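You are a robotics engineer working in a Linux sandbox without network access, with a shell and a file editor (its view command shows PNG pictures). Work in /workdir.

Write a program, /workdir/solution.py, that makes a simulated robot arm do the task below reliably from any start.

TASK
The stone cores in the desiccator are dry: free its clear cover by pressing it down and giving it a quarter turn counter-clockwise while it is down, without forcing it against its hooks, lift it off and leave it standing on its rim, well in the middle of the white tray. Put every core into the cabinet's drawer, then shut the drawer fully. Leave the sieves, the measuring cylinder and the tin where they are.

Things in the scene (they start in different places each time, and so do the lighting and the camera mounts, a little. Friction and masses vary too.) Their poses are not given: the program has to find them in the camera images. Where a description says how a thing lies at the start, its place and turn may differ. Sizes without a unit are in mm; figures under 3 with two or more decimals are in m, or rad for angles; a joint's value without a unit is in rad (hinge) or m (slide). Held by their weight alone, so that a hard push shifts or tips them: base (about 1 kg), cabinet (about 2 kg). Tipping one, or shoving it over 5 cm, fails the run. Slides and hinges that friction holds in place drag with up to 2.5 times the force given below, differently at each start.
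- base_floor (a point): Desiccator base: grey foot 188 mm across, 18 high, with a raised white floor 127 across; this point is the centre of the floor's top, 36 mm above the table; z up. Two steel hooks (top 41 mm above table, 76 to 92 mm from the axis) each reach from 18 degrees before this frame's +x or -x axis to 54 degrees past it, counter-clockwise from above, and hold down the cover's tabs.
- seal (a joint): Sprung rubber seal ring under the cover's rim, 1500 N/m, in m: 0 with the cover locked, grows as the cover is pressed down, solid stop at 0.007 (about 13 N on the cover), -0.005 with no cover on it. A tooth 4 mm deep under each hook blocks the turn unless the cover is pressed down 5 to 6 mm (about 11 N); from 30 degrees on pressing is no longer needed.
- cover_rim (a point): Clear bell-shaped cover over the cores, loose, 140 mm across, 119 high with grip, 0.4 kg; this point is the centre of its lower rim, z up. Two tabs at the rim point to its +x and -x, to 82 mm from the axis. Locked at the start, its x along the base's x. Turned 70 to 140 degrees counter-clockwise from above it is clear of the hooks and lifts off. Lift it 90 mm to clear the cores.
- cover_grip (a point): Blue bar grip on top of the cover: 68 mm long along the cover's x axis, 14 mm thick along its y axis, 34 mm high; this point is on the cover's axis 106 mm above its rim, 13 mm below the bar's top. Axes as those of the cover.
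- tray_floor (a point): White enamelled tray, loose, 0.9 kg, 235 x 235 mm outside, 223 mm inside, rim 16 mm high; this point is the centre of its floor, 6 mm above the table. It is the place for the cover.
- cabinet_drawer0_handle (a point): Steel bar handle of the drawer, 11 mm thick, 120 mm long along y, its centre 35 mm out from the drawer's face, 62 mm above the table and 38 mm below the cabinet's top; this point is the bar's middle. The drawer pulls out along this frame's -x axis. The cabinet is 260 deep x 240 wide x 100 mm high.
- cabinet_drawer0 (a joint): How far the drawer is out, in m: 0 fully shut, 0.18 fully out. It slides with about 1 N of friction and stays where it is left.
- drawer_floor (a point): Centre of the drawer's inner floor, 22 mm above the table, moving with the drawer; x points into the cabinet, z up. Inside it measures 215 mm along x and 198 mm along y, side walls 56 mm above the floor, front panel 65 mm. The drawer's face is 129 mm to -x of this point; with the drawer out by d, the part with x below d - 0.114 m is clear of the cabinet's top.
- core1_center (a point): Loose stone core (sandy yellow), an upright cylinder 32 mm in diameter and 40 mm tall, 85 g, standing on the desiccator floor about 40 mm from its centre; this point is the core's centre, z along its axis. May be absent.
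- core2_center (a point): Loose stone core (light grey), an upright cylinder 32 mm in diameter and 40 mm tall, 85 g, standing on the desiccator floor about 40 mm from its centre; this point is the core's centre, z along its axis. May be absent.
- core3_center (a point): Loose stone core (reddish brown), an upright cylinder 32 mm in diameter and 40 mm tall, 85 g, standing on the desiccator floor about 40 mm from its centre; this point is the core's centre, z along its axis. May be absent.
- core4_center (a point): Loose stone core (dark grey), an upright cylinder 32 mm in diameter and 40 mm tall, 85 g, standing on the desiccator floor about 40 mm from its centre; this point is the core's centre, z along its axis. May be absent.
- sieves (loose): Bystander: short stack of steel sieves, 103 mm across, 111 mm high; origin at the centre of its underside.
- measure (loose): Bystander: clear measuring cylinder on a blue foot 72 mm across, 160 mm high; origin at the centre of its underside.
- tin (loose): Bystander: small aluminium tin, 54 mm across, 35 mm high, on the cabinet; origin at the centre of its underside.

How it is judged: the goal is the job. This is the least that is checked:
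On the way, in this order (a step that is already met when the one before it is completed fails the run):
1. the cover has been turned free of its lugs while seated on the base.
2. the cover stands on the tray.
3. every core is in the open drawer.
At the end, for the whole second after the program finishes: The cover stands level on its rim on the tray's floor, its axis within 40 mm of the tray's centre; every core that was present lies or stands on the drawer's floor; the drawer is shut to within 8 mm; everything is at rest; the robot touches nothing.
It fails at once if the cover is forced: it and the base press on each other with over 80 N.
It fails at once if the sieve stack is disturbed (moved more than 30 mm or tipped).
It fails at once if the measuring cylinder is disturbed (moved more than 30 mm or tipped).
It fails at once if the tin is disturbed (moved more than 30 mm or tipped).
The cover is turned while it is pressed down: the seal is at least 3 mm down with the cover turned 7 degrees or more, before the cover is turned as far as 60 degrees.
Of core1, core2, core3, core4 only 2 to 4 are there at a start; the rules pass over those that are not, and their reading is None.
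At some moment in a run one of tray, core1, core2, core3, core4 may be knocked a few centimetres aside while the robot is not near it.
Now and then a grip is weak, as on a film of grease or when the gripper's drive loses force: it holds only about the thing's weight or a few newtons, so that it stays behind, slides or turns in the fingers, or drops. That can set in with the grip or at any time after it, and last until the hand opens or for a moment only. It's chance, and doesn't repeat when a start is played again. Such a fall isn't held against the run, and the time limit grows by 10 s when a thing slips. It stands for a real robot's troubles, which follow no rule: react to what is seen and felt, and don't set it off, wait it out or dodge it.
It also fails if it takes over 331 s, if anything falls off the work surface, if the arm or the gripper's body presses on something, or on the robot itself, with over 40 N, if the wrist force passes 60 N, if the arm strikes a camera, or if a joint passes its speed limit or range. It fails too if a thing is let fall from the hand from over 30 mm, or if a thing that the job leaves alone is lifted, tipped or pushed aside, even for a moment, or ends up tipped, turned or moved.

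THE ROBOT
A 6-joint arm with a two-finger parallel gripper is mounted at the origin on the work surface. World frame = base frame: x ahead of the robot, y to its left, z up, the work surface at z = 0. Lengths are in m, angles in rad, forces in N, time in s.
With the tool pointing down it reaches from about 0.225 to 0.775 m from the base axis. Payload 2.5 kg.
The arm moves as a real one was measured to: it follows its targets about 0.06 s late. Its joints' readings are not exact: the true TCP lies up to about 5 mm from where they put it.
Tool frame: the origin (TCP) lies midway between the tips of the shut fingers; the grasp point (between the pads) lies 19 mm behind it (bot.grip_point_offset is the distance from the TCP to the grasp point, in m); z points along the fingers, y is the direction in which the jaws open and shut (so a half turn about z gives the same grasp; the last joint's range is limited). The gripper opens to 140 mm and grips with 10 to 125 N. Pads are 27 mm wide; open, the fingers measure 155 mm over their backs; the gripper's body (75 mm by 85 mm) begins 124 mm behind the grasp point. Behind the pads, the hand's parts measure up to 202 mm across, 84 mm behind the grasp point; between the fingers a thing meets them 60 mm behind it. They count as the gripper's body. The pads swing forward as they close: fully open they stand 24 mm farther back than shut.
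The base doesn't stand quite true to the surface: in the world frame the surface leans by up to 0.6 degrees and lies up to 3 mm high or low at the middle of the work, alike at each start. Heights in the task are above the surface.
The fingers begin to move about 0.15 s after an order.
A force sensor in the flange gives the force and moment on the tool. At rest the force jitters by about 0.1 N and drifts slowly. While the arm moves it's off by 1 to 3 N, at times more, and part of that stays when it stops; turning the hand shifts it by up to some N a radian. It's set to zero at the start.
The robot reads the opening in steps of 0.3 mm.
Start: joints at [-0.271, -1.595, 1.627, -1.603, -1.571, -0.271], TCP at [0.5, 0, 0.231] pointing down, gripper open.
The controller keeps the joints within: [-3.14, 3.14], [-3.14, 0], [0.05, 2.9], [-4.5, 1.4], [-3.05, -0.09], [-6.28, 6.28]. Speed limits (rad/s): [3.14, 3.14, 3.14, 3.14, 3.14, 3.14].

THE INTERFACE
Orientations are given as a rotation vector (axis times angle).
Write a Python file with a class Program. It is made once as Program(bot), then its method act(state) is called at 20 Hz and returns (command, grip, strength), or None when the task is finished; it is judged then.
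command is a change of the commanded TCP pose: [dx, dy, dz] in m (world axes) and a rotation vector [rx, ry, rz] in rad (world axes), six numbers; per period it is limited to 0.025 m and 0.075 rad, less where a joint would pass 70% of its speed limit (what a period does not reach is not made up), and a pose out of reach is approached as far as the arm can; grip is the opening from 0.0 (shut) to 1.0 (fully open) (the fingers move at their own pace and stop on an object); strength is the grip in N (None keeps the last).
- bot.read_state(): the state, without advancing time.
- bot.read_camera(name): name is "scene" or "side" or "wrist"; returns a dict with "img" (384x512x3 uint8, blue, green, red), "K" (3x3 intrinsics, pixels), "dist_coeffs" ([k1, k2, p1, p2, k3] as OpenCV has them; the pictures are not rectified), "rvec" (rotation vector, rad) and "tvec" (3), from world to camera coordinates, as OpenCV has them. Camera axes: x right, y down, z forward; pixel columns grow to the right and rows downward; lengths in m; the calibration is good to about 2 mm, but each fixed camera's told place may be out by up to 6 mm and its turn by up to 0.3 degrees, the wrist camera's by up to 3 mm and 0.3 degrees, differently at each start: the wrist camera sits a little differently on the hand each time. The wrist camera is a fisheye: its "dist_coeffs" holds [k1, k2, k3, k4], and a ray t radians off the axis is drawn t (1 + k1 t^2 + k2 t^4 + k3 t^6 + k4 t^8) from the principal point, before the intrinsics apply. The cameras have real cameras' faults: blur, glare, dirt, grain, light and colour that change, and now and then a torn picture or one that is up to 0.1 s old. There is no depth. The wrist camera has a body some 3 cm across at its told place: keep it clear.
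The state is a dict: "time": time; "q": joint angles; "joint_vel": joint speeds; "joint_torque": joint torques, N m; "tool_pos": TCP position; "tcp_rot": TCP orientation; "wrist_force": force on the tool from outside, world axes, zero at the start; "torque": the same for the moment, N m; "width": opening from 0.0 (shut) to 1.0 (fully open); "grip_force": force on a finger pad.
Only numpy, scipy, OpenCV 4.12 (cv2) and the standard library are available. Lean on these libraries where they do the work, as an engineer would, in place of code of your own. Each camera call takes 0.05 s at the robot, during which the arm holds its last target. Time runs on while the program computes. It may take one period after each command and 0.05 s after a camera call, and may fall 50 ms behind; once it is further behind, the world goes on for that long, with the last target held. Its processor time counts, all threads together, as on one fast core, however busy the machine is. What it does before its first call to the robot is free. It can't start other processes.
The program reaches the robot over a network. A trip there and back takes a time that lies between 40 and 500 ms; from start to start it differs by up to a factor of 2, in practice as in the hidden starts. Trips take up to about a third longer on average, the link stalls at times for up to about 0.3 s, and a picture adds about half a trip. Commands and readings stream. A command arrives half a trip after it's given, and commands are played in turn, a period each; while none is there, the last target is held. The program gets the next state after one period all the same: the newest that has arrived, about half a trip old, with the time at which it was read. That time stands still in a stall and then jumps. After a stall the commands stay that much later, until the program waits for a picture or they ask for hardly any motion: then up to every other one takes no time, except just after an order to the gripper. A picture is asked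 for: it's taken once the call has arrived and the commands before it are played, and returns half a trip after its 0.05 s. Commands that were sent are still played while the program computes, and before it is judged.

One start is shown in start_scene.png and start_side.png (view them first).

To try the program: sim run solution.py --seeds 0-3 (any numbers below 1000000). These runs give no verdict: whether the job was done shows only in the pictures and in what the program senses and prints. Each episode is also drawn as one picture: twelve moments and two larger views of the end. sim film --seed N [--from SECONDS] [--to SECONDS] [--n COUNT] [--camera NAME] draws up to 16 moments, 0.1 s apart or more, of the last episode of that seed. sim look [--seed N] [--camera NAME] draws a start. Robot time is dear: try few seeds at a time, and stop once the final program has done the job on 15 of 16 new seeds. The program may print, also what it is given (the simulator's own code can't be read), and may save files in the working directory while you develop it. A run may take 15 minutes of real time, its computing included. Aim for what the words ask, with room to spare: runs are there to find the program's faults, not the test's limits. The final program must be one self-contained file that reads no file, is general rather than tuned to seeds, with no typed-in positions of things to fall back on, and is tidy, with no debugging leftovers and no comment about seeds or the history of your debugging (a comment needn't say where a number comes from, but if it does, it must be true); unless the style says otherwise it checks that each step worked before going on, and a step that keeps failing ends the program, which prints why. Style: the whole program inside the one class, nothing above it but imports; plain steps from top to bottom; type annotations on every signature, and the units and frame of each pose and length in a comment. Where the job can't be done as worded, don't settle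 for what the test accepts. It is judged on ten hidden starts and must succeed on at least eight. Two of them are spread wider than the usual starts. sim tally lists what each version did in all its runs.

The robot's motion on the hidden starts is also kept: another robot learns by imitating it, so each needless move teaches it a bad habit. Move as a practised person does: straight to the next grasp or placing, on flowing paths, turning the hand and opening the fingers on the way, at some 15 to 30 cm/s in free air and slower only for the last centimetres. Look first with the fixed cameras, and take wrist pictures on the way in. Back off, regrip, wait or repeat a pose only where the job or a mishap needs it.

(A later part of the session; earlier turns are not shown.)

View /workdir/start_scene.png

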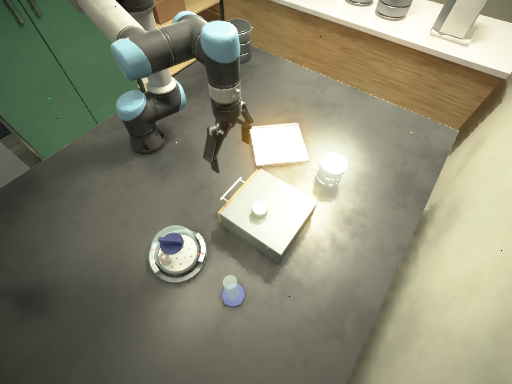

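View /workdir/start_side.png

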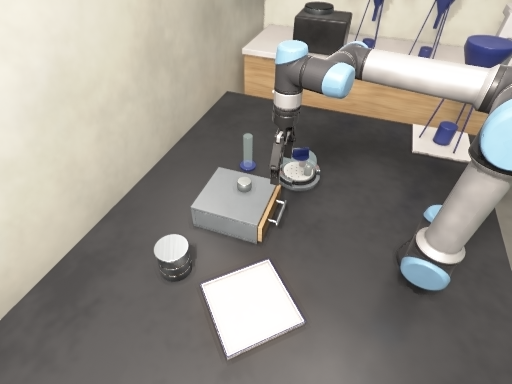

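```bash
cd /workdir && md5sum solution.py && cat solution.py | sed -n 1,480p
```

```bash
cd /workdir && sed -n 480,1000p solution.py; cat t12.py
```

```text
59182f7eff12ba52c7127fddc2e38f15  solution.py
from collections.abc import Generator, Sequence
from operator import attrgetter
from typing import Any, NamedTuple

import cv2
import numpy as np
from numpy.lib.stride_tricks import sliding_window_view
from scipy.ndimage import maximum_filter
from scipy.spatial.transform import Rotation


class Program:
    """Unlocks the desiccator, stands its cover on the tray and shuts the cores in the drawer.

    Unless a comment says otherwise, lengths are in m, angles in rad and forces in N. A pose is
    [x, y, z, yaw] in the world frame; the hand always points down and its yaw is that of the
    tool's x axis. Steps are generators that yield one commanded TCP pose per period.
    """

    Steps = Generator[np.ndarray, None, Any]
    View = dict[str, Any]
    # Layers of (height above the thing's frame, cue, rows of [x, y, direction of the inward normal]).
    Model = list[tuple[float, str, np.ndarray]]

    class Core(NamedTuple):
        pose: np.ndarray  # world pose of the point under its middle; the yaw is that of a lying core's axis
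        posture: str  # "upright", "inverted", "lying", or "unseen" for a mere place to look at
        score: float = 0.0  # how well it matched the picture, up to about 1
        sunk: float = 0.0  # m, by which the pose is put lower, as the core may rest on the desiccator's foot

    PERIOD = 0.05  # s
    SPEED = 0.27  # m/s, in free air
    TURN_RATE = 1.15  # rad/s
    TRIES = 5
    STROKE = 0.14  # m, the gripper's full opening
    DOWN = np.array([0.0, 0.0, -1.0])  # world

    # The work surface's z as the robot reads it, fitted to touches: m, per m of y, and per m of reach.
    LEAN = np.array([-0.0033, 0.0066, 0.0032])

    # Heights above the work surface, m.
    FLOOR = 0.036  # desiccator's floor
    DISC = 0.114  # blue disc under the grip of the locked cover
    TRAY_FLOOR = 0.006
    DRAWER_FLOOR = 0.022
    HANDLE = 0.062
    HOOKS = 0.041

    GRIP_HEIGHT = 0.087  # m, of the TCP above the held cover's rim
    SWING = 0.003  # m, by which the pads swing forward as they close on the cover's bar
    WIDE = 0.055  # m, opening for the cover's bar and for the cores
    SKEW = np.radians(45)  # of the jaws to the grip bar before they flick it round
    QUARTER = np.radians(96)  # turn of the cover on its base
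    SHUT_HANDLE = -0.0505  # m, x of the shut drawer's handle in the cabinet frame
    PULL = 0.155  # m, how far the drawer is opened
    CORE_RADIUS = 0.016  # m

    # Weights of log blue, green and red that make each cue; the cue "any" takes every colour edge.
    CUES = {"bright": (1 / 3, 1 / 3, 1 / 3), "blue": (1, -0.5, -0.5), "wood": (-1, 0, 1), "red": (-0.5, -0.5, 1)}

    def __init__(self, bot: Any) -> None:
        cv2.setNumThreads(1)
        self.bot = bot
        self.state = bot.read_state()
        self.pose = self._measured_pose()  # commanded world pose of the TCP
        self.opening = self.STROKE  # m, commanded
        self.strength = 20.0  # N
        self.weakest = 0.0  # N, the least grip force since the fingers last closed
        self.locked = True  # whether the cover is under the hooks
        self.disc_seen = 0.0  # m along the tool's x axis, where the cover's disc appeared once it was gripped
        self.resting_force = np.zeros(3)  # N, world, at the last wrist picture
        self.level = 0.0  # m, by which the work surface was felt to lie above LEAN
        self.stored: list[Program.Core] = []  # the cores in the drawer
        self.searched: list[np.ndarray] = []  # world poses of the places searched for stray cores
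        self.blanks: list[np.ndarray] = []  # world poses where no core could be gripped
        self.steps = self._job()

    def act(self, state: dict[str, Any]) -> tuple[list[float], float, float] | None:
        self.state = state
        self.weakest = min(self.weakest, state["grip_force"])
        try:
            target = next(self.steps)
        except StopIteration:
            return None
        except RuntimeError as reason:
            print(f"Stopped: {reason}")
            return None
        dx, dy, dz, turn = target - self.pose
        self.pose = target.copy()
        return [dx, dy, dz, 0.0, 0.0, turn], self.opening / self.STROKE, self.strength

    # ------------------------------------------------------------------ the job

    def _job(self) -> Steps:
        self._survey()
        yield from self._cover_to_tray()
        yield from self._open_drawer()
        yield from self._cores_to_drawer()
        yield from self._shut_drawer()
        yield from self._check_cover()
        print(f"Done: the cover stands on the tray and {len(self.stored)} cores are shut in the drawer.")

    def _survey(self) -> None:
        """Finds the world poses of everything from the start pose.

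        The frames of the base and the tray lie at z = 0 under their middles, the cabinet's at z = 0 under
        the middle of its top's front edge with x pointing inward, and the cover's on top of its blue disc.
        """
        desiccator = [(self.DISC, "blue", self._circle(0.036, 16)), (self.FLOOR, "bright", self._circle(0.0635, 16)),
                      (0.018, "bright", self._circle(0.094, 16))]
        cabinet = [(0.1, "any", self._box(0.26, 0.24, 6) + [0.13, 0, 0]),
                   (0.087, "wood", self._sides(0.02, 0.235, 6) + [-0.012, 0, 0])]
        middle, span = np.array([0.5, 0.0, 0.0]), (0.36, 0.72)  # m, world: the arm's working area
        tray_yaws, cabinet_yaws = np.radians(np.arange(0, 90, 6)), np.radians(np.arange(-60, 61, 4))
        for _ in range(self.TRIES):
            views = [self._picture("scene"), self._picture("side")]
            self.base, base_score = self._find(views, desiccator, middle, span, 0.005)
            self.tray, tray_score = self._find(views, self._tray_model(6), middle, span, 0.006, tray_yaws)
            self.cabinet, cabinet_score = self._find(views, cabinet, middle, span, 0.006, cabinet_yaws)
            if min(base_score, tray_score, cabinet_score) > 0.3:
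                break
        else:
            raise RuntimeError("the desiccator, the tray or the cabinet is not to be seen")
        self.cover, _ = self._find(views, self._grip_model(5), self.base + [0, 0, self.DISC + self._surface(self.base), 0],
                                   0.009, 0.0015, np.radians(np.arange(-90, 90, 6)))
        measure, _ = self._find(views, [(0.006, "blue", self._circle(0.036, 16)), (0.16, "bright", self._circle(0.017, 8))],
                                middle + [0.1, 0, 0], span, 0.005)
        sieves, _ = self._find(views, [(0.111, "any", self._circle(0.0515, 24))], middle + [0.1, 0, 0], span, 0.005)
        # The tall bystanders: rows of world x and y, radius and height.
        self.posts = np.array([[*measure[:2], 0.036, 0.16], [*sieves[:2], 0.052, 0.111]])
        self.handle = self._see_handle(self._picture("wrist"))
        self.start_views = [{**view, "solids": self._solids()} for view in views]

    # ------------------------------------------------------------------ the cover

    def _cover_to_tray(self) -> Steps:
        for _ in range(self.TRIES):
            if (yield from self._grip_cover()) and (yield from self._carry_cover()):
                return
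        raise RuntimeError("the cover could not be brought to the tray")

    def _grip_cover(self) -> Steps:
        """Takes the cover by its grip, unlocking it if need be. Returns whether it is held and free."""
        self.opening = self.WIDE
        yaw = np.clip(self.pose[3], 0.2, 1.0 if self.locked else 2.0)  # leaves the wrist room for the turn
        hover = self._facing(self.cover + [0, 0, 0.065, self.SKEW * self.locked], yaw)
        yield from self._move(self._route(hover, 0.18))
        view = yield from self._look()
        cover, score = self._find([view], self._grip_model(12)[:1], self.cover, 0.025, 0.001)
        if score < 0.35:
            yield from self._relocate_cover(self.cover)
            return False
        self.cover, _ = self._find([view], self._grip_model(12), cover, 0.002, 0.0005, np.radians(np.arange(-90, 90, 2)))
        turned = self.QUARTER
        if np.linalg.norm(self.cover[:3] - self.base[:3] - [0, 0, self.DISC]) < 0.02:
            turned = self._see_turn(view)
        self.locked = not self._is_free(turned)
        if self.locked:
            return (yield from self._unlock(turned))
        grasp = self._facing(self.cover + [0, 0, 0.005, 0], self.pose[3])
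        yield from self._move([grasp + [0, 0, 0.03, 0], grasp], last_speed=0.1)
        yield from self._feel(self.DOWN, 0.025, 0.0018)
        yield self.pose + [0, 0, self.SWING, 0]
        width = yield from self._close(20.0)
        self.disc_seen = self._ahead((yield from self._look()), self._grip_model(12)[:1])
        return 0.007 < width < 0.018

    def _unlock(self, turned: float) -> Steps:
        """Presses the cover, now `turned` on its base, down and turns it free. Returns whether that worked.

        Under the full press the rubber seal holds the cover harder than the table holds the base,
        so a steady turn only spins the whole desiccator. The fingertips therefore press on the disc
        with the jaws askew to the bar: closing them flicks the tabs past the teeth faster than the
        base can follow. The rest of the turn is made under a light press, which lets the seal slide.
        """
        if turned < np.radians(8):
            self.cover[3] -= turned  # still locked: the hooks show its yaw better than the bar does
        start = self._facing(self.cover + [0, 0, 0.001, self.SKEW], self.pose[3])
        yield from self._move([start + [0, 0, 0.035, 0], start], last_speed=0.12)
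        top = yield from self._press()  # m, world z of the TCP as it first touches the locked cover
        if top is None:
            return False
        self.level += top + self.SWING - self.DISC - self._surface(start)
        pressed = self.pose[2]  # m, world z of the TCP
        while True:
            yield from self._flick()
            turned = yield from self._look_at_turn()
            if turned > np.radians(31.5):  # past the teeth
                break
            self.opening = self.WIDE
            yield from self._hold(4)
            if np.isnan(turned) or self.pose[3] > 2.6:  # no proper grip, or no room in the wrist to flick again
                return False
            askew = np.r_[self.cover[:2], top, self.pose[3] + self.SKEW]
            yield from self._move([np.r_[self.pose[:2], top, self.pose[3]], askew, np.r_[askew[:2], pressed, askew[3]]],
                                  last_speed=0.03)
        yield np.r_[self.pose[:2], top + self.SWING - 0.0013, self.pose[3]]  # the light press
        for _ in range(3):
            turn = self.QUARTER - turned  # about the cover's axis, which the flick leaves a little beside the tool's
            offset = Rotation.from_euler("z", turn).apply([*(self.pose - self.cover)[:2], 0])
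            if turned > np.radians(64):  # the tabs are out from under the hooks, and no press is needed
                yield np.r_[self.pose[:2], top + self.SWING + 0.001, self.pose[3]]
            yield from self._move([np.r_[self.cover[:2] + offset[:2], self.pose[2], self.pose[3] + turn]])
            turned = yield from self._look_at_turn()
            if self._is_free(turned):
                self.locked = False
                return True
            if np.isnan(turned) or self.pose[3] + self.QUARTER - turned > 5.0:
                break
        self.opening = self.WIDE
        yield from self._hold(4)
        return False

    def _press(self) -> Steps:
        """Presses the tabs below the teeth. Returns the TCP's world z at first touch, or None if the seal is not felt."""
        stiffness, preload = 1500.0, 3.5  # N/m of the seal; N at which the cover leaves its hooks
        depth, sag = 0.0042, 0.0008  # m; the arm itself gives way by `sag` under the press
        free, tops = [self.state["wrist_force"][2]], []
        lowest = self.pose[2] - 0.022  # m, world z
        for _ in range(80):
            z, push = self.state["tool_pos"][2], self.state["wrist_force"][2] - np.median(free[-6:])
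            if push > 2.8:
                tops.append(z + (push - preload) / stiffness)
            else:
                free.append(self.state["wrist_force"][2])
                tops.clear()
            goal = (np.median(tops) if tops else z) - depth - sag
            if push > 25 or goal < lowest:
                return None
            if len(tops) > 5 and abs(goal - self.pose[2]) < 0.0002:
                return np.median(tops)
            yield self.pose + [0, 0, np.clip(goal - self.pose[2], -0.001, 0.0005 if tops else 0.0), 0]
        return None

    def _flick(self) -> Steps:
        """Snaps the jaws shut on the bar. The wrist turns with them, and rises as the pads swing forward."""
        self.opening, self.strength = 0.0, 60.0
        start = self.pose
        for tick in range(9):
            yield start + [0, 0, np.interp(tick, [1, 4], [0, 0.002]), np.interp(tick, [2, 7], [0, 0.37])]

    def _look_at_turn(self) -> Steps:
        """Returns how far the held cover is turned on its base, or NaN if the jaws are not flat on its bar."""
        view = yield from self._look()
        self.cover, _ = self._find([view], self._grip_model(12)[:1], self.pose, 0.014, 0.0005, [self.pose[3]])
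        self.disc_seen = self._local(self.pose, self.cover[:2])[0]
        self.cover[2] = self.DISC + self._surface(self.cover)
        return self._see_turn(view) if 0.007 < self._width() < 0.018 else np.nan

    def _carry_cover(self) -> Steps:
        """Lifts the held cover off and stands it on the tray. Returns whether it stands in the middle."""
        self.strength = self.weakest = 20.0
        height = self.TRAY_FLOOR + self.GRIP_HEIGHT  # m, of the TCP above the surface once the cover stands on the tray
        hover = np.r_[self.tray[:2], height + 0.06, self.cabinet[3] + np.pi / 2]  # turned as the handle will need it
        lift = self.pose + [0, 0, 0.1, 0]
        if (yield from self._move([lift, *self._route(hover, hover[2], 0.095, lift)], least=0.005)):
            view = yield from self._look()
            self._see_tray([view])
            shift = self._ahead(view, self._grip_model(12)[:1]) - self.disc_seen  # m, along the tool's x axis
            slid = np.clip(4 * (shift - 0.001), 0.008 * self._faltered(), 0.04)  # m, down in the fingers
            above = np.r_[self.tray[:2], height + self._surface(self.tray) + 0.004 + slid, self.pose[3]]
            held = yield from self._move([above + [0, 0, 0.02, 0], above], last_speed=0.08, least=0.005)
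            if held and (yield from self._feel(self.DOWN, 0.025 + slid, 0.0015)) and self._width() > 0.005:
                self.opening = 0.04
                yield from self._hold(1)
                self.cover = np.r_[self.pose[:2], height - 0.002, self.pose[3]]
                if self._see_cover_on_tray([(yield from self._look())]):
                    return True
        yield from self._relocate_cover(self._measured_pose())
        return False

    def _relocate_cover(self, near: np.ndarray) -> Steps:
        """Finds the cover, which has left the hand or is not where it was expected, around the world pose `near`."""
        print("The cover is not where it should be: looking for it.")
        self.opening = self.WIDE
        yield from self._hold(3)
        yield from self._move([np.r_[self.pose[:2], max(self.pose[2], 0.2), self.pose[3]]])
        views = [(yield from self._look()), self._picture("scene"), self._picture("side")]
        model, yaws = self._grip_model(6), np.radians(np.arange(-90, 90, 6))
        found = [self._find(views, model[:1], np.r_[near[:2], z], 0.25, 0.003) for z in np.arange(0.085, 0.165, 0.01)]
        cover, _ = max(found, key=self._score)
        found = [self._find(views, model, cover + [0, 0, dz, 0], 0.009, 0.0015, yaws) for dz in (-0.004, 0.0, 0.004)]
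        self.cover, score = max(found, key=self._score)
        if score < 0.2:
            raise RuntimeError("the cover is not to be seen standing anywhere near")
        if self._gap(self.cover, self.base) > 0.05:
            self.handle = None  # the falling cover may have struck it

    def _check_cover(self) -> Steps:
        """Centres the cover anew if the tray has been knocked from under it."""
        for _ in range(3):
            if self._see_cover_on_tray([self._picture("scene"), self._picture("side")]):
                return
        yield from self._cover_to_tray()
        yield from self._move([self.pose + [0, 0, 0.07, 0]])

    # ------------------------------------------------------------------ the drawer

    def _open_drawer(self) -> Steps:
        """Pinches the handle from above and pulls it out along the cabinet's axis."""
        height = self.HANDLE - 0.012  # m, of the TCP above the work surface
        for _ in range(self.TRIES):
            if self.handle is None:
                yield from self._look_at_drawer()
                continue
            self.opening = 0.036
            # Aimed a little outward, so that the closing fingers do not shove the cabinet.
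            aim = self._place(self.handle, np.array([-0.002, 0.0]))  # m, world x and y
            grasp = np.r_[aim, height + self._surface(self.handle), self.handle[3] + np.pi / 2]
            yield from self._move([*self._route(grasp + [0, 0, 0.055, 0], 0.16), grasp], last_speed=0.13)
            if (yield from self._close(12.0)) > 0.005:
                pulled = self._in_cabinet(self.SHUT_HANDLE - self.PULL, 0.0)
                end = pulled + [0, 0, height + self._surface(pulled), np.pi / 2]
                yield from self._move([end], speed=0.17, least=0.004)
                yield from self._hold(2)
                if 0.005 < self._width() < 0.015:
                    self.handle = pulled
                    self.opening = 0.036
                    yield from self._hold(3)
                    return
            print("The handle slipped from the fingers: looking for it.")
            self.opening = 0.036
            yield from self._hold(5)
            self.handle = None
        raise RuntimeError("the drawer could not be opened")

    def _shut_drawer(self) -> Steps:
        """Pushes the handle home with the edges of the fingers."""
        inward = np.array([np.cos(self.cabinet[3]), np.sin(self.cabinet[3]), 0.0])  # world
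        reach = 0.019  # m, from the TCP to the middle of a handle that the pads' edges touch
        for _ in range(self.TRIES):
            if self.handle is not None:
                height = self.HANDLE - 0.01 + self._surface(self.handle)  # m, world z of the TCP
                start = self.handle + np.r_[-(reach + 0.02) * inward[:2], height, 0]
                home = np.r_[self._in_cabinet(self.SHUT_HANDLE - reach - 0.002, 0.0)[:2], start[2:]]
                yield from self._move([*self._route(start + [0, 0, 0.05, 0], 0.115), start, home], last_speed=0.14)
                yield from self._feel(inward, 0.014, 0.0016, 5.5)
            yield from self._look_at_drawer()
            if self.handle is not None and (self.handle - self.cabinet)[:3] @ inward > self.SHUT_HANDLE - 0.004:
                return
        raise RuntimeError("the drawer could not be shut")

    def _look_at_drawer(self) -> Steps:
        """Rises in front of the cabinet and finds the handle."""
        spot = self._in_cabinet(-0.1, 0.0) + [0, 0, 0.13, 0]
        near = self._gap(spot, self.pose) < 0.06
        yield from self._move([spot] if near else self._route(spot, 0.16))
        self.handle = self._see_handle((yield from self._look()))

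    # ------------------------------------------------------------------ the cores

    def _cores_to_drawer(self) -> Steps:
        """Fetches the cores one by one, until all that were seen are stored and no stray one shows."""
        cores = [self.Core(self.base, "unseen")]  # still to be fetched
        count, failures = 2, 0  # at least `count` cores are there
        while failures < self.TRIES:
            cores = cores or self._search(len(self.stored) < count)
            if not cores:
                if len(self.stored) < count:
                    raise RuntimeError("a core is lost, or has rolled out of reach")
                return
            seen, elsewhere = yield from self._look_at_cores(cores)
            count = max(count, len(self.stored) + sum(core.score > 0.5 for core in seen))
            cores = seen + elsewhere
            if not seen:
                continue
            core, grasp, opening = self._choose_core(seen)
            cores = [other for other in cores if other is not core]
            if not (yield from self._grip_core(core, grasp, opening)):
                print("No core could be gripped there.")
                self.blanks.append(core.pose)
                cores.append(self.Core(core.pose, "unseen"))
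                failures += 1
                continue
            count = max(count, len(self.stored) + 1)
            if not (yield from self._store_core(core)):
                print("A core slipped from the fingers: looking for it.")
                cores.append(self.Core(self._measured_pose(), "unseen"))
                self.searched.clear()
                failures += 1
        raise RuntimeError("the cores keep slipping from the fingers")

    def _search(self, missing: bool) -> list[Core]:
        """The next place to look for a stray core, if any; while one is known to be `missing`, faint hints will do."""
        if len(self.stored) == 4:
            return []
        hints = self._see_strays()
        if missing:
            hints += [(self.base, 5.0), (self._in_cabinet(-0.07, 0.0), 4.5)]
            hints += [(self.base + [x, y, 0, 0], 0.0) for x, y, _ in self._circle(0.2, 8)]
        for place, strength in sorted(hints, key=self._score, reverse=True):
            new = all(self._gap(place, other) > 0.06 for other in self.searched)
            reachable = 0.22 < np.linalg.norm(place[:2]) < 0.78 and not np.isnan(self._support(place[:2]))
            if new and reachable and (missing or strength > 7.0):
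                print("Looking for a stray core.")
                self.searched.append(place)
                return [self.Core(place, "unseen")]
        return []

    def _look_at_cores(self, cores: list[Core]) -> Steps:
        """Looks on the way to the next core. Returns the cores seen outside the drawer, and those out of view."""
        self.opening = self.WIDE
        core, grasp, _ = self._choose_core(cores)
        near = np.array([other.pose[:2] for other in cores if self._gap(other.pose, core.pose) < 0.1])
        # The TCP stays `margin` (m) behind the nearby cores, at world z = `height`, so that the fingers hide none.
        margin, height = (0.09, 0.15) if core.posture == "unseen" else (0.05, 0.13)
        for yaw in grasp[3] + np.radians([0, 45, -45, 90, -90]):
            back = margin - self._local(np.r_[grasp[:3], yaw], near)[:, 0].min()
            spot = np.r_[grasp[:2] - back * np.array([np.cos(yaw), np.sin(yaw)]), height, yaw]
            if np.linalg.norm(spot[:2]) > 0.25 and np.linalg.norm(spot[:2] - self.posts[:, :2], axis=1).min() > 0.1:
                break
        yield from self._move(self._route(spot, 0.125))
        view = yield from self._look()
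        if self._gap(core.pose, self.base) < 0.06:
            self.base, _ = self._find([view], [(self.FLOOR, "bright", self._circle(0.0635, 40))], self.base, 0.03, 0.001)
        found = self._see_cores(view, np.r_[near.mean(axis=0), 0, 0], 0.125)
        inside = [other for other in found if self._in_drawer(other.pose[:2]) and other.score > 0.55]
        if core.posture == "unseen" and len(inside) == len(self.stored) + 1:  # a dropped core has fallen in
            self.stored = inside
        found = [other for other in found if not self._in_drawer(other.pose[:2])
                 and sum(self._gap(other.pose, blank) < 0.015 for blank in self.blanks) < 2]
        sure = [other for other in found if other.score > 0.43]
        faint = [other for other in found if other.posture == "lying" and self._gap(other.pose, core.pose) < 0.05]
        return sure or faint[:1], [other for other in cores if self._gap(other.pose, core.pose) >= 0.1]

    def _choose_core(self, cores: list[Core]) -> tuple[Core, np.ndarray, float]:
        """The core, world TCP pose and opening (m) that take the least turning and leave the hand room."""
        # Each grasp is turned from the yaw that the drawer needs, and shifted (m) along the tool's x axis.
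        choices = np.meshgrid(np.radians(np.arange(-90, 90, 5)), np.arange(-2, 3) * 0.0075, [self.WIDE, 0.078])
        turns, shifts, openings = np.reshape(choices, (3, -1))
        yaws = self.cabinet[3] + turns
        ahead, aside = np.c_[np.cos(yaws), np.sin(yaws)], np.c_[-np.sin(yaws), np.cos(yaws)]  # the tool's x and y axes
        options = []
        for core in cores:
            height = 0.006 if core.posture == "lying" else 0.012  # m, of the TCP above the core's underside
            grasps = np.c_[core.pose[:2] + shifts[:, None] * ahead, np.full(len(yaws), core.pose[2] + height), yaws]
            costs = np.abs(turns) + 500 * np.abs(shifts)
            if core.posture == "lying":  # its place is less sure; it is taken across its axis, or else end on
                askew = np.abs((yaws - core.pose[3] + np.pi / 4) % (np.pi / 2) - np.pi / 4)
                costs += 20 * askew + 2 * np.abs(np.sin(yaws - core.pose[3])) + 5 * (openings == self.WIDE)
            else:
                costs[(np.abs(shifts) > 0.01) | (openings > self.WIDE)] = np.inf
            if core.posture != "unseen":
                costs += 600 * np.maximum(self._clear_height(grasps, openings) - grasps[:, 2], 0)
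            for other in cores:
                if other is not core and other.posture != "unseen":
                    x, y = (np.abs(np.sum((other.pose[:2] - grasps[:, :2]) * axis, axis=1)) for axis in (ahead, aside))
                    room = np.hypot(np.maximum(x - 0.0135, 0), np.maximum(y - openings / 2 - 0.013, 0))  # m, to a finger
                    costs += 1000 * np.maximum(self.CORE_RADIUS + 0.01 - room, 0)
            best = costs.argmin()
            options.append(((core, grasps[best], openings[best]), -costs[best]))
        return max(options, key=self._score)[0]

    def _clear_height(self, grasps: np.ndarray, openings: Sequence[float]) -> np.ndarray:
        """World z down to which the TCP can go, at each of the world poses and openings, before the hand may touch."""
        # Points of a fingertip and its knuckles: tool x, tool y beyond the pad's face and height above the TCP, m.
        finger = np.array([[0.014, 0, 0], [0.014, 0.014, 0], [0.021, 0, 0.075], [0.021, 0.022, 0.07], [0.021, 0.042, 0.09]])
        hand, sides = np.tile(finger, (4, 1)), np.repeat([[1, 1], [1, -1], [-1, 1], [-1, -1]], len(finger), axis=0)
        support = self._support(np.array([self._place(grasp, (hand[:, :2] + [0, opening / 2]) * sides)
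                                          for grasp, opening in zip(grasps, openings)]))
        tops = np.select([np.isnan(support) | (support == self.DRAWER_FLOOR), support == self.FLOOR, support > 0],
                         [0.105, self.HOOKS, 0.016], 0.0)  # m above the surface: tall things, desiccator, tray
        return (tops - hand[:, 2]).max(axis=1) + self._surface(grasps[0]) + 0.004

    def _grip_core(self, core: Core, grasp: np.ndarray, opening: float) -> Steps:
        """Closes on the core at the world TCP pose `grasp`, feeling its way if in doubt. Returns whether it is held."""
        clear = max(grasp[2], self._clear_height(grasp[None], [opening])[0])  # m, world z from which it goes by feel
        if clear > 0.09:  # a finger would come down on or in the drawer, or on a bystander
            if core.score > 0.55:
                raise RuntimeError("a core lies where the fingers have no room to grip it")
            return False
        if core.posture == "lying" or core.score < 0.5 or core.sunk:
            clear = max(clear, core.pose[2] + core.sunk + (0.032 if core.posture == "lying" else 0.04))
        over = 0.09 if self._support(grasp[:2]) == self.FLOOR else 0.12  # m, world z: above the cores, or the drawer too
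        self.opening = opening
        yield from self._move([np.r_[grasp[:2], z, grasp[3]] for z in (max(clear + 0.045, over), clear + 0.035, clear)],
                              last_speed=0.12)
        if clear > grasp[2] + 0.001 and (yield from self._feel(self.DOWN, clear - grasp[2], 0.002)):
            yield self.pose + [0, 0, self.SWING, 0]
        if 0.026 < (yield from self._close(10.0)) < 0.046:
```

```text
        if 0.026 < (yield from self._close(10.0)) < 0.046:
            return True
        self.opening = opening
        yield from self._hold(5)
        return False

    def _store_core(self, core: Core) -> Steps:
        """Sets the held core down in the drawer. Returns whether it did."""
        height = self.DRAWER_FLOOR + self.pose[2] - core.pose[2]  # m, of the TCP above the surface once it is stored
        side = np.sign(self._local(self.cabinet, self.pose[:2])[1])
        look = self._in_cabinet(-0.105, side * 0.08) + [0, 0, 0.135, 0]
        if not (yield from self._move(self._route(look, 0.135), least=0.015)):
            return False
        view = yield from self._look()
        slot, roomy = self._free_slot(view, side)
        doubt = 0.01  # m, by which it may touch down higher than planned
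        if not roomy:
            doubt = 0.045
        elif core.posture == "upright" and not core.sunk:
            top = self.DRAWER_FLOOR + 0.04 - height  # m, above the TCP
            shift = self._ahead(view, [(top, "any", self._circle(self.CORE_RADIUS, 28)),
                                       (top, "bright", self._circle(0.006, 12))])
            doubt = np.clip(4 * (shift - 0.0025), 0.0, 0.03)
        slot[2] = height + self._surface(slot) + 0.0018
        way = [slot + [0, 0, lift, 0] for lift in (0.07, 0.02 + doubt, doubt)]
        for target in self._move(way, last_speed=0.08, least=0.015):
            if self._faltered():
                doubt = max(doubt, 0.01)
            yield np.r_[target[:2], max(target[2], min(self.pose[2], slot[2] + doubt)), target[3]]
        if self._width() < 0.015:
            return False
        if doubt > 0:
            yield from self._feel(self.DOWN, 0.025 + doubt, 0.0018, 3.0)
        self.opening = self.WIDE
        yield from self._hold(3)
        self.stored.append(self.Core(slot, "lying" if core.posture == "lying" else "upright"))
        return True

    def _free_slot(self, view: View, side: float) -> tuple[np.ndarray, bool]:
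        """The world pose in the drawer for the next core, far `side` first, and whether the hand has room there."""
        seen = [core for core in self._see_cores(view, self._in_cabinet(-0.06, 0.0), 0.09)
                if self._in_drawer(core.pose[:2]) and self._gap(core.pose, self.pose) > 0.03][:len(self.stored)]
        if sum(core.score > 0.55 for core in seen) == len(self.stored):
            self.stored = seen
        # Cabinet frame, m: the four usual slots, then any spot in case a core has been knocked or has rolled.
        slots = np.array([[x, side * y] for y in (-0.035, 0.035) for x in (-0.042, -0.09)]
                         + [[x, y] for x in np.arange(-0.036, -0.121, -0.012) for y in np.linspace(-0.05, 0.05, 9)])
        room = np.full(len(slots), 0.008)  # m, between the other cores and the held one or the fingers
        for core in self.stored + seen:
            x, y = np.abs(slots - self._local(self.cabinet, core.pose[:2])).T
            radius = self.CORE_RADIUS + 0.006 * (core.posture == "lying")
            room = np.minimum(room, np.hypot(np.maximum(x - 0.016, 0), np.maximum(y - 0.034, 0)) - radius)
        return self._in_cabinet(*slots[room.argmax()]), room.max() > 0.003

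    # ------------------------------------------------------------------ moving and feeling

    def _route(self, goal: np.ndarray, height: float, radius: float = 0.03,
               start: np.ndarray | None = None) -> list[np.ndarray]:
        """World poses that arch up to z = `height` and pass `radius` from the cabinet and the tall bystanders."""
        start = self.pose if start is None else start
        t = np.linspace(0, 1, 9)[:, None]
        outward = np.array([-np.cos(self.cabinet[3]), -np.sin(self.cabinet[3]), 0, 0])
        # The cabinet and its shut handle: x and y of the middle, half length and half width (m, cabinet frame).
        boxes = np.array([[0.12, 0, 0.14, 0.12], [0, 0, 0.065, 0.06]])
        for bulge in np.arange(0, 0.25, 0.01):
            points = start + t * (goal - start) + 4 * t * (1 - t) * bulge * outward
            from_boxes = np.abs(self._local(self.cabinet, points[:, None, :2]) - boxes[:, :2]) - boxes[:, 2:]
            gaps = np.c_[np.linalg.norm(np.maximum(from_boxes, 0), axis=2),
                         np.linalg.norm(points[:, None, :2] - self.posts[:, :2], axis=2) - self.posts[:, 2] - 0.02]
            if np.all(gaps >= np.minimum(radius, np.minimum(gaps[0], gaps[-1])) - 0.003):
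                break
        points[0, 2] = max(start[2], height - 0.02)
        points[1:-1, 2] = np.maximum(points[1:-1, 2], height)
        points[-1, 2] = max(goal[2], height - 0.025)
        return [*points, goal]

    def _move(self, points: Sequence[np.ndarray], speed: float = SPEED, last_speed: float = SPEED,
              least: float = -1.0) -> Steps:
        """Flows through the world TCP poses at `speed` (m/s); the last leg is capped at `last_speed`.

        Brakes and returns False if the opening falls below `least` (m): what was held is gone.
        """
        points = np.array([self.pose, *points])
        legs = np.diff(points, axis=0)
        speeds = np.r_[np.full(len(legs) - 1, speed), min(speed, last_speed)]
        durations = np.maximum(np.linalg.norm(legs[:, :3], axis=1) / speeds, np.abs(legs[:, 3]) / self.TURN_RATE)
        times = np.r_[0, np.cumsum(durations + 1e-6)]
        window = np.hanning(11)[1:-1] / 5  # sums to 1; rounds the corners, the start and the stop
        ticks = np.arange(2 - len(window), np.ceil(times[-1] / self.PERIOD) + len(window)) * self.PERIOD
        path = np.array([np.convolve(np.interp(ticks, times, column), window, "valid") for column in points.T]).T
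        for target in path:
            if self._width() < least:
                step = target - self.pose
                for share in (0.8, 0.6, 0.4, 0.2):
                    yield self.pose + share * step
                return False
            yield target
        return True

    def _feel(self, direction: np.ndarray, reach: float, lead: float, resistance: float = 3.5) -> Steps:
        """Creeps along the world `direction` for up to `reach` (m) until it meets `resistance` (N). Returns whether it did.

        The command never leads the last reading by more than `lead` (m), which bounds the force however late the link is.
        """
        end = self.pose[:3] @ direction + reach
        for _ in range(400):
            at = self.state["tool_pos"] @ direction
            if self._force() @ direction < self.resting_force @ direction - resistance:
                yield self.pose + np.r_[direction * (min(at, self.pose[:3] @ direction) - self.pose[:3] @ direction), 0]
                return True
            if at > end - 0.0005:
                break
            yield self.pose + np.r_[direction * np.clip(min(at + lead, end) - self.pose[:3] @ direction, 0, lead / 4), 0]
        return False

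    def _close(self, strength: float) -> Steps:
        """Closes the fingers with `strength` (N) and returns the opening (m) they stop at."""
        self.opening, self.strength = 0.0, strength
        yield from self._hold(3)
        for _ in range(30):
            before = self._width()
            yield self.pose
            if self._width() < 0.003 or (self.state["grip_force"] > 0.5 * strength and before - self._width() < 0.001):
                break
        self.weakest = strength
        return self._width()

    def _hold(self, periods: int) -> Steps:
        for _ in range(periods):
            yield self.pose

    def _look(self) -> Steps:
        """Takes a wrist picture at rest, and notes the force that is felt there."""
        yield from self._hold(2)
        view = self._picture("wrist")
        self.resting_force = self._force()
        if np.linalg.norm(self.state["tool_pos"] - self.pose[:3]) > 0.005 and np.abs(self.state["joint_vel"]).max() < 0.02:
            self.pose = np.r_[self.state["tool_pos"], self.pose[3]]  # the arm could not follow some commands
        return view

    def _force(self) -> np.ndarray:
        """World force on the fingertips. Its level part comes from the moment, which is the steadier reading."""
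        lever = 0.235  # m, from the sensor to the pads
        moment = self.state["torque"]
        return np.array([-moment[1] / lever, moment[0] / lever, self.state["wrist_force"][2]])

    def _width(self) -> float:
        """The measured opening, m."""
        return self.state["width"] * self.STROKE

    def _faltered(self) -> bool:
        """Whether the grip force has dipped since the fingers closed, so that what they hold may have slid."""
        return self.weakest < 0.8 * self.strength

    def _measured_pose(self) -> np.ndarray:
        """The TCP's world pose at the last reading."""
        x_axis = Rotation.from_rotvec(self.state["tcp_rot"]).apply([1, 0, 0])
        return np.r_[self.state["tool_pos"], np.arctan2(x_axis[1], x_axis[0])]

    def _surface(self, pose: np.ndarray) -> float:
        """World z of the work surface under the world `pose`."""
        return float(self.LEAN @ [1.0, pose[1], np.linalg.norm(pose[:2])] + self.level)

    @staticmethod
    def _facing(pose: np.ndarray, yaw: float) -> np.ndarray:
        """The same grasp, given the half turns that bring it nearest to `yaw`."""
        return np.r_[pose[:3], yaw + (pose[3] - yaw + np.pi / 2) % np.pi - np.pi / 2]

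    def _in_cabinet(self, x: float, y: float) -> np.ndarray:
        """World pose of the point (x, y) of the cabinet frame."""
        return np.r_[self._place(self.cabinet, np.array([x, y])), self.cabinet[2:]]

    @staticmethod
    def _place(frame: np.ndarray, points: np.ndarray) -> np.ndarray:
        """World x, y of `points` given in the frame of the pose `frame`."""
        c, s = np.cos(frame[3]), np.sin(frame[3])
        return frame[:2] + points @ np.array([[c, s], [-s, c]])

    @staticmethod
    def _local(frame: np.ndarray, points: np.ndarray) -> np.ndarray:
        """World x, y `points` in the frame of the pose `frame`."""
        c, s = np.cos(frame[3]), np.sin(frame[3])
        return (points - frame[:2]) @ np.array([[c, -s], [s, c]])

    @staticmethod
    def _gap(pose: np.ndarray, other: np.ndarray) -> float:
        """Level distance between two world poses."""
        return float(np.linalg.norm(pose[:2] - other[:2]))

    @staticmethod
    def _is_free(turned: float) -> bool:
        return np.radians(78) <= turned <= np.radians(130)

    @staticmethod
    def _score(found: tuple[Any, float]) -> float:
        return found[1]

    # ------------------------------------------------------------------ seeing the things

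    def _see_turn(self, view: View) -> float:
        """How far the cover is turned on its base, counter-clockwise, from the red marks and the hooks' ends."""
        marks = np.vstack([self._box(0.008, 0.004, 3) + [x, 0, 0] for x in (-0.084, 0.084)])
        ends = np.array([[r * np.cos(a), r * np.sin(a), a + np.pi / 2]
                         for a in np.radians([-18, 54, 162, 234]) for r in (0.08, 0.084, 0.088)])
        turns = np.radians(np.arange(-20, 160, 1.5))
        base, _ = self._find([view], [(self.HOOKS, "red", marks), (self.HOOKS, "any", ends)],
                             np.r_[self.cover[:2], self._surface(self.cover)], 0.004, 0.001, self.cover[3] - turns)
        self.base = base * [1, 1, 0, 1]
        return self.cover[3] - base[3]

    def _ahead(self, view: View, model: Model) -> float:
        """Where the held thing appears along the tool's x axis (m); it seems to move ahead as it slides down."""
        held, _ = self._find([view], model, self.pose, 0.014, 0.0005)
        return self._local(self.pose, held[:2])[0]

    def _see_tray(self, views: list[View]) -> None:
        """Updates the tray's world pose, if it is clearly seen."""
        views = [{**view, "log": view["log"][:view["open_rows"]]} for view in views]
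        tray, score = self._find(views, self._tray_model(10), self.tray, 0.1, 0.002, np.radians(np.arange(0, 90, 3)))
        if score > 0.25:
            self.tray = tray

    def _see_cover_on_tray(self, views: list[View]) -> bool:
        """Finds both anew. Returns whether the cover stands well in the middle of the tray."""
        self._see_tray(views)
        cover, score = self._find(views, self._grip_model(12)[:1], self.cover, 0.08, 0.002, [self.cover[3]])
        if score > 0.3:
            self.cover = cover
        return score > 0.3 and self._gap(self.cover, self.tray) < 0.022

    def _see_handle(self, view: View) -> np.ndarray | None:
        """Refines the cabinet's pose. Returns the handle's, at z = 0, or None if it is not clearly seen."""
        front = [(0.087, "wood", self._box(0.0155, 0.235, 16)[:32] + [0.0428, 0, 0]),
                 (0.087, "wood", self._box(0.0155, 0.235, 3)[6:] + [0.0428, 0, 0]),
                 (self.HANDLE, "bright", self._sides(0.009, 0.11, 10))]
        level = [0, 0, self._surface(self.cabinet), 0]
        handle, _ = self._find([view], front, self._in_cabinet(-0.13, 0.0) + level, 0.11, 0.003,
                               self.cabinet[3] + np.radians(np.arange(-4, 4.1, 2)))
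        handle, score = self._find([view], front, handle, 0.006, 0.0005, handle[3] + np.radians(np.arange(-2, 2.1, 0.25)))
        if score < 0.3:
            return None
        # The top's front edge lies on the drawer's axis, near where it was last seen, and not in front of the shut panel.
        ahead = max(self._local(handle, self.cabinet[:2])[0] - 0.004, -self.SHUT_HANDLE + 0.008)
        inward = np.array([np.cos(handle[3]), np.sin(handle[3]), 0, 0])
        edge = [(0.1, "any", self._sides(0.0, 0.22, 24)[:24])]
        front_edge, _ = self._find([view], edge, handle + ahead * inward, 0.01, 0.001, [handle[3]])
        self.cabinet = (handle + self._local(handle, front_edge[:2])[0] * inward) * [1, 1, 0, 1]
        return handle * [1, 1, 0, 1]

    def _see_cores(self, view: View, around: np.ndarray, span: float) -> list[Core]:
        """What may be cores, best first, ahead of the fingers and within `span` of the world pose `around`."""
        step = 0.00125  # m
        ring = [(0.04, "any", quarter) for quarter in np.split(self._circle(self.CORE_RADIUS, 28), 4)]
        dot = [(0.04, "bright", self._circle(0.006, 12))]
        ends = [(0.029, "any", end) for end in np.split(self._sides(0.04, 0.024, 6), 2)]
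        sides = [(0.016, "any", side) for side in np.split(self._box(0.036, 0.031, 6)[12:], 2)]
        yaws = np.radians(np.arange(0, 180, 10))
        points = self._grid(around, span, step)
        support = self._support(points)
        support[self._local(self.pose, points)[..., 0] < 0.0] = np.nan
        from_base = np.linalg.norm(points - self.base[:2], axis=-1)
        found = []
        for height in np.unique(support[~np.isnan(support)]):
            centre = np.r_[around[:2], height + self._surface(around)]
            standing = self._match([view], ring + dot, centre, span, step, [0.0])[:, 0]
            lying = self._match([view], ends + sides, centre, span, step, yaws)
            lying = (lying.mean(axis=0) + lying.min(axis=0)) / 2  # all four sides must show
            lying *= self._in_drawer(points, 0.024) | ~self._in_drawer(points)  # the top's edge can pass for one of them
            upright = (standing[:4].mean(axis=0) + standing[4]) / 2 + 0.06 * (from_base < 0.05)  # likeliest on the floor
            inverted = (standing[:4].mean(axis=0) + standing[:4].min(axis=0)) / 2 - 0.1
            for posture, scores in (("upright", upright), ("inverted", inverted), ("lying", lying.max(axis=0))):
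                scores = scores * (support == height)
                for i, j in np.argwhere((scores == maximum_filter(scores, 15)) & (scores > 0.32)):
                    sunk = 0.018 * (height == self.FLOOR and from_base[i, j] > 0.062)
                    pose = np.r_[points[i, j], centre[2] - sunk, yaws[lying[:, i, j].argmax()]]
                    found.append(self.Core(pose, posture, float(scores[i, j]), sunk))
        cores: list[Program.Core] = []
        for core in sorted(found, key=attrgetter("score"), reverse=True):
            apart = 0.028 if core.posture == "upright" or core.score > 0.5 else 0.042  # a shadow can pass for a lying core
            if all(self._gap(core.pose, other.pose) > apart for other in cores):
                cores.append(core)
        return cores

    def _support(self, points: np.ndarray) -> np.ndarray:
        """Height above the work surface on which a core at the world x, y `points` would rest; NaN where none can."""
        in_cabinet, in_tray = self._local(self.cabinet, points), np.abs(self._local(self.tray, points)).max(axis=-1)
        x, y = in_cabinet[..., 0], np.abs(in_cabinet[..., 1])
        taken = (x > -0.025 - self.PULL) & (x < 0.27) & (y < 0.11 + 0.014 * (x > -0.005))  # the cabinet and its drawer
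        taken |= (np.abs(x + 0.008 + self.PULL) < 0.017) & (y < 0.122)  # the drawer's front panel
        taken |= (x > -0.068 - self.PULL) & (x < 0) & (y < 0.07)  # its handle
        for post in [*self.posts, [*self.cover[:2], 0.07]]:
            taken |= np.linalg.norm(points - post[:2], axis=-1) < post[2] + 0.01
        return np.select([self._in_drawer(points), taken,
                          np.linalg.norm(points - self.base[:2], axis=-1) < 0.098, in_tray < 0.115],
                         [self.DRAWER_FLOOR, np.nan, self.FLOOR, self.TRAY_FLOOR], 0.0)

    def _in_drawer(self, points: np.ndarray, margin: float = 0.0) -> np.ndarray:
        """Whether cores at the world x, y `points` are in the open drawer, and `margin` clear of the cabinet's top."""
        local = self._local(self.cabinet, points)
        return (local[..., 0] > 0.016 - self.PULL) & (local[..., 0] < -margin) & (np.abs(local[..., 1]) < 0.088)

    def _see_strays(self) -> list[tuple[np.ndarray, float]]:
        """World poses and strengths of core-sized spots on the table that the fixed cameras did not show at the start."""
        step = 0.004  # m
        points = self._grid(np.array([0.45, 0.0]), (0.36, 0.76), step)  # the arm's working area
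        gain, witnesses = 0.0, 0
        for name, start in zip(("scene", "side"), self.start_views):
            now, clear = self._spots({**self._picture(name), "solids": self._solids()}, points, step)
            gain += clear * np.maximum(now - self._spots(start, points, step)[0], 0)
            witnesses += clear
        gain *= 1.5 / (witnesses + 1)  # what only one camera can see counts for less
        gain *= np.linalg.norm(points - self.tray[:2], axis=-1) > 0.25  # no core is carried that way
        cells = np.argwhere((gain == maximum_filter(gain, 11)) & (gain > 2.2))
        return [(np.r_[points[i, j], 0, 0], gain[i, j]) for i, j in cells]

    def _spots(self, view: View, points: np.ndarray, step: float) -> tuple[np.ndarray, np.ndarray]:
        """How far each grid point of a fixed picture stands out as a small spot, and where the table is in clear view."""
        level = 0.02  # m, height of a core's middle
        image, clear = self._top_view(view, np.r_[points[0, 0], level], step, points.shape[:2])
        eye = view["eye"]
        hidden = np.uint8(~clear)
        for solid in view["solids"]:
            shade = eye[:2] + (solid[:, :2] - eye[:2]) * (eye[2] - level) / (eye[2] - solid[:, 2:])
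            cv2.fillConvexPoly(hidden, cv2.convexHull(np.int32((shade - points[0, 0])[:, ::-1] / step)), 1)
        weight = np.float32(1 - cv2.dilate(hidden, np.ones((5, 5))))[..., None]
        background = cv2.GaussianBlur(image * weight, (0, 0), 8) / (cv2.GaussianBlur(weight, (0, 0), 8)[..., None] + 1e-6)
        smooth = cv2.GaussianBlur((image - background) * weight, (0, 0), 2.3)
        xx, yy, xy = (cv2.Sobel(smooth, -1, *order, scale=1 / 4) for order in ((2, 0), (0, 2), (1, 1)))
        spots = np.maximum(np.abs(xx + yy) - np.hypot(xx - yy, 2 * xy), 0).mean(axis=2)  # curved both ways, unlike an edge
        clear = weight[..., 0] > 0
        return spots / (np.percentile(spots[clear], 97) + 0.0005), clear

    def _solids(self) -> list[np.ndarray]:
        """World points whose convex hulls enclose the arm and the known things."""
        tcp, origin = self.pose, np.zeros(4)
        upper_arm = [self._prism(place, self._circle(0.17, 8), tcp[2] + 0.27, 0.7) for place in (tcp, origin)]
        return [np.vstack(upper_arm), self._prism(tcp, self._circle(0.08, 8), tcp[2], tcp[2] + 0.4),
                self._prism(origin, self._circle(0.2, 8), 0.0, 0.7),
                self._prism(self.cabinet, self._box(0.44, 0.24, 12) + [0.045, 0, 0], 0.0, 0.1),
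                self._prism(self._in_cabinet(self.SHUT_HANDLE - self.PULL, 0.0), self._box(0.02, 0.13, 4), 0.05, 0.07),
                self._prism(self.base, self._circle(0.096, 16), 0.0, 0.04),
                self._prism(self.tray, self._box(0.24, 0.24, 12), 0.0, 0.016),
                self._prism(self.cover, self._circle(0.07, 12), 0.0, self.cover[2] + 0.03),
                *[self._prism(np.array([x, y, 0, 0]), self._circle(r + 0.012, 12), 0.0, z) for x, y, r, z in self.posts]]

    def _prism(self, pose: np.ndarray, outline: np.ndarray, low: float, high: float) -> np.ndarray:
        """World points of the outline, placed at the x, y and yaw of `pose`, at two heights."""
        xy = self._place(pose, outline[:, :2])
        return np.vstack([np.c_[xy, np.full(len(xy), z)] for z in (low, high)])

    def _grip_model(self, count: int) -> Model:
        """The blue disc and the bar on it, in a frame on top of the disc."""
        return [(0.0, "blue", self._circle(0.035, 3 * count)), (0.032, "any", self._box(0.064, 0.014, count)[2 * count:]),
                (0.028, "blue", self._sides(0.068, 0.012, 3))]

    def _tray_model(self, count: int) -> Model:
        """The outer edge of the tray's white rim, in a frame on the work surface."""
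        return [(0.016, "bright", self._box(0.234, 0.234, count))]

    # ------------------------------------------------------------------ matching outlines

    @staticmethod
    def _circle(radius: float, count: int) -> np.ndarray:
        """The outline of a centred circle."""
        angles = np.linspace(0, 2 * np.pi, count, endpoint=False)
        return np.c_[radius * np.cos(angles), radius * np.sin(angles), angles + np.pi]

    @staticmethod
    def _sides(length: float, width: float, count: int) -> np.ndarray:
        """The -x side, then the +x side, of a centred rectangle that is `length` along x and `width` along y."""
        along = ((np.arange(count) + 0.5) / count - 0.5) * width
        return np.array([[side * length / 2, y, (1 + side) * np.pi / 2] for side in (-1, 1) for y in along])

    def _box(self, length: float, width: float, count: int) -> np.ndarray:
        """A centred rectangle: its two x sides, then its two y sides."""
        y, x, normal = self._sides(width, length, count).T
        return np.vstack([self._sides(length, width, count), np.c_[x, y, np.pi / 2 - normal]])

    def _picture(self, name: str) -> View:
        """Reads a camera, and adds what the outline matching needs."""
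        view = dict(self.bot.read_camera(name))
        self.state = self.bot.read_state()
        view["log"] = np.log(cv2.GaussianBlur(view["img"].astype(np.float32), (0, 0), 0.7) + 15)
        view["open_rows"] = 255 if name == "wrist" else len(view["img"])  # the hand fills the rows below
        view["eye"] = -Rotation.from_rotvec(view["rvec"]).inv().apply(view["tvec"])  # m, world
        return view

    @staticmethod
    def _grid(centre: np.ndarray, span: float | tuple[float, float], step: float) -> np.ndarray:
        """World x, y of a grid that reaches `span` each way from `centre`; rows run along x and columns along y."""
        rows, columns = np.round(np.broadcast_to(span, 2) / step).astype(int)
        return centre[:2] + np.moveaxis(np.mgrid[-rows:rows + 1, -columns:columns + 1], 0, -1) * step

    @staticmethod
    def _top_view(view: View, corner: np.ndarray, step: float, size: Sequence[int]) -> tuple[np.ndarray, np.ndarray]:
        """The log picture on a level grid that starts at the world point `corner`, and which cells it covers."""
        rotation = Rotation.from_rotvec(view["rvec"]).as_matrix()
        to_camera = np.c_[rotation[:, 1] * step, rotation[:, 0] * step, rotation @ corner + view["tvec"]]
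        lens = cv2.fisheye if len(view["dist_coeffs"]) == 4 else cv2
        u, v = lens.initUndistortRectifyMap(view["K"], view["dist_coeffs"], np.eye(3), np.linalg.inv(to_camera),
                                            (int(size[1]), int(size[0])), cv2.CV_32FC1)
        rows, columns = view["log"].shape[:2]
        return (cv2.remap(view["log"], u, v, cv2.INTER_LINEAR, borderMode=cv2.BORDER_REPLICATE),
                (u > 1) & (u < columns - 2) & (v > 1) & (v < rows - 2))

    def _edges(self, view: View, cue: str, corner: np.ndarray, step: float, size: np.ndarray) -> np.ndarray:
        """Contrast-normalised edge vectors of the top view.

        For the cue "any" their angles are doubled, so that an edge counts alike whichever side is the brighter.
        """
        image, covered = self._top_view(view, corner, step, size)
        if cue != "any":
            image = cv2.transform(image, np.float32([self.CUES[cue]]))
        gx, gy = cv2.Sobel(image, -1, 0, 1, scale=1 / 8), cv2.Sobel(image, -1, 1, 0, scale=1 / 8)
        if cue == "any":
            mean = np.float32([self.CUES["bright"]])
            gx, gy = cv2.transform(gx * gx - gy * gy, mean), cv2.transform(2 * gx * gy, mean)
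            root = np.sqrt(cv2.magnitude(gx, gy)) + 1e-6
            gx, gy = gx / root, gy / root
        distance = np.linalg.norm(corner + np.r_[size * step / 2, 0] - view["eye"])
        pixel = max(distance / view["K"][0, 0] / step, 1.0)  # in grid cells
        contrast = 1.5 * np.sqrt(cv2.GaussianBlur(gx * gx + gy * gy, (0, 0), 2 * pixel)) + 0.015 / pixel
        return np.stack([gx, gy]) * covered / contrast

    def _match(self, views: list[View], model: Model, centre: np.ndarray, span: float | tuple[float, float],
               step: float, yaws: Sequence[float]) -> np.ndarray:
        """Scores, up to about 1, of each layer at each yaw and each x, y within `span` of the world point `centre`."""
        half = np.round(np.broadcast_to(span, 2) / step).astype(int)
        scores = np.zeros((len(model), len(yaws), *(2 * half + 1)), np.float32)
        for layer, (height, cue, outline) in zip(scores, model):
            margin = int(np.hypot(outline[:, 0], outline[:, 1]).max() / step) + 2
            corner = np.r_[centre[:2] - (half + margin) * step, centre[2] + height]
            edges = sum(self._edges(view, cue, corner, step, 2 * (half + margin) + 1) for view in views)
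            shifted = sliding_window_view(edges.astype(np.float32), layer.shape[1:], axis=(1, 2))
            for k, yaw in enumerate(yaws):
                rows, columns = np.round(self._place(np.array([0, 0, 0, yaw]), outline[:, :2]).T / step).astype(int) + margin
                normals = (outline[:, 2] + yaw) * (2 if cue == "any" else 1)
                expected = np.float32([np.cos(normals), np.sin(normals)])
                layer[k] = np.einsum("cn,cnij->ij", expected, shifted[:, rows, columns])
            layer /= len(views) * len(outline)
        return scores

    def _find(self, views: list[View], model: Model, centre: np.ndarray, span: float | tuple[float, float],
              step: float, yaws: Sequence[float] = (0.0,)) -> tuple[np.ndarray, float]:
        """The world pose at which the model matches best, at the height of `centre`, and its score."""
        weights = np.float32([len(outline) for _, _, outline in model])
        scores = np.tensordot(weights / weights.sum(), self._match(views, model, centre, span, step, yaws), 1)
        k, *cell = np.unravel_index(scores.argmax(), scores.shape)
        offset = (np.array(cell) - np.array(scores.shape[1:]) // 2) * step
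        return np.r_[centre[:2] + offset, centre[2], yaws[k]], float(scores.max())
from t10 import *
def ev(f):
    b=B(); b.q=pics(f); P=Q(b); P.f=[]
    try: P._survey()
    except RuntimeError: return 9,None,f
    v=b.q['wrist']; im=v['img'].copy()
    for model,p,sc in P.f[7:9]:
        for z,cue,o in model:
            for u in proj(v,np.c_[P._place(p,o[:,:2]),np.full(len(o),z+p[2])]): cv2.circle(im,tuple(int(round(t)) for t in u),1,(0,0,255),-1)
    cv2.putText(im,'%s %.2f'%(f[5:-4],P.f[7][2]),(5,250),0,.6,(0,255,255),2)
    return P.f[7][2],im[:270],(None if P.handle is None else round(1e3*(P.SHUT_HANDLE-P._local(P.cabinet,P.handle[:2])[0]),1))
r=sorted(Pool(8).map(ev,files),key=lambda x:x[0]); print(sorted(x[2] for x in r if isinstance(x[2],float)))
w=r[:6]+sorted([x for x in r if isinstance(x[2],float)],key=lambda x:-x[2])[:2]
cv2.imwrite('pics/z.png',np.vstack([np.hstack([x[1] for x in w[i:i+4]]) for i in (0,4)]))
```

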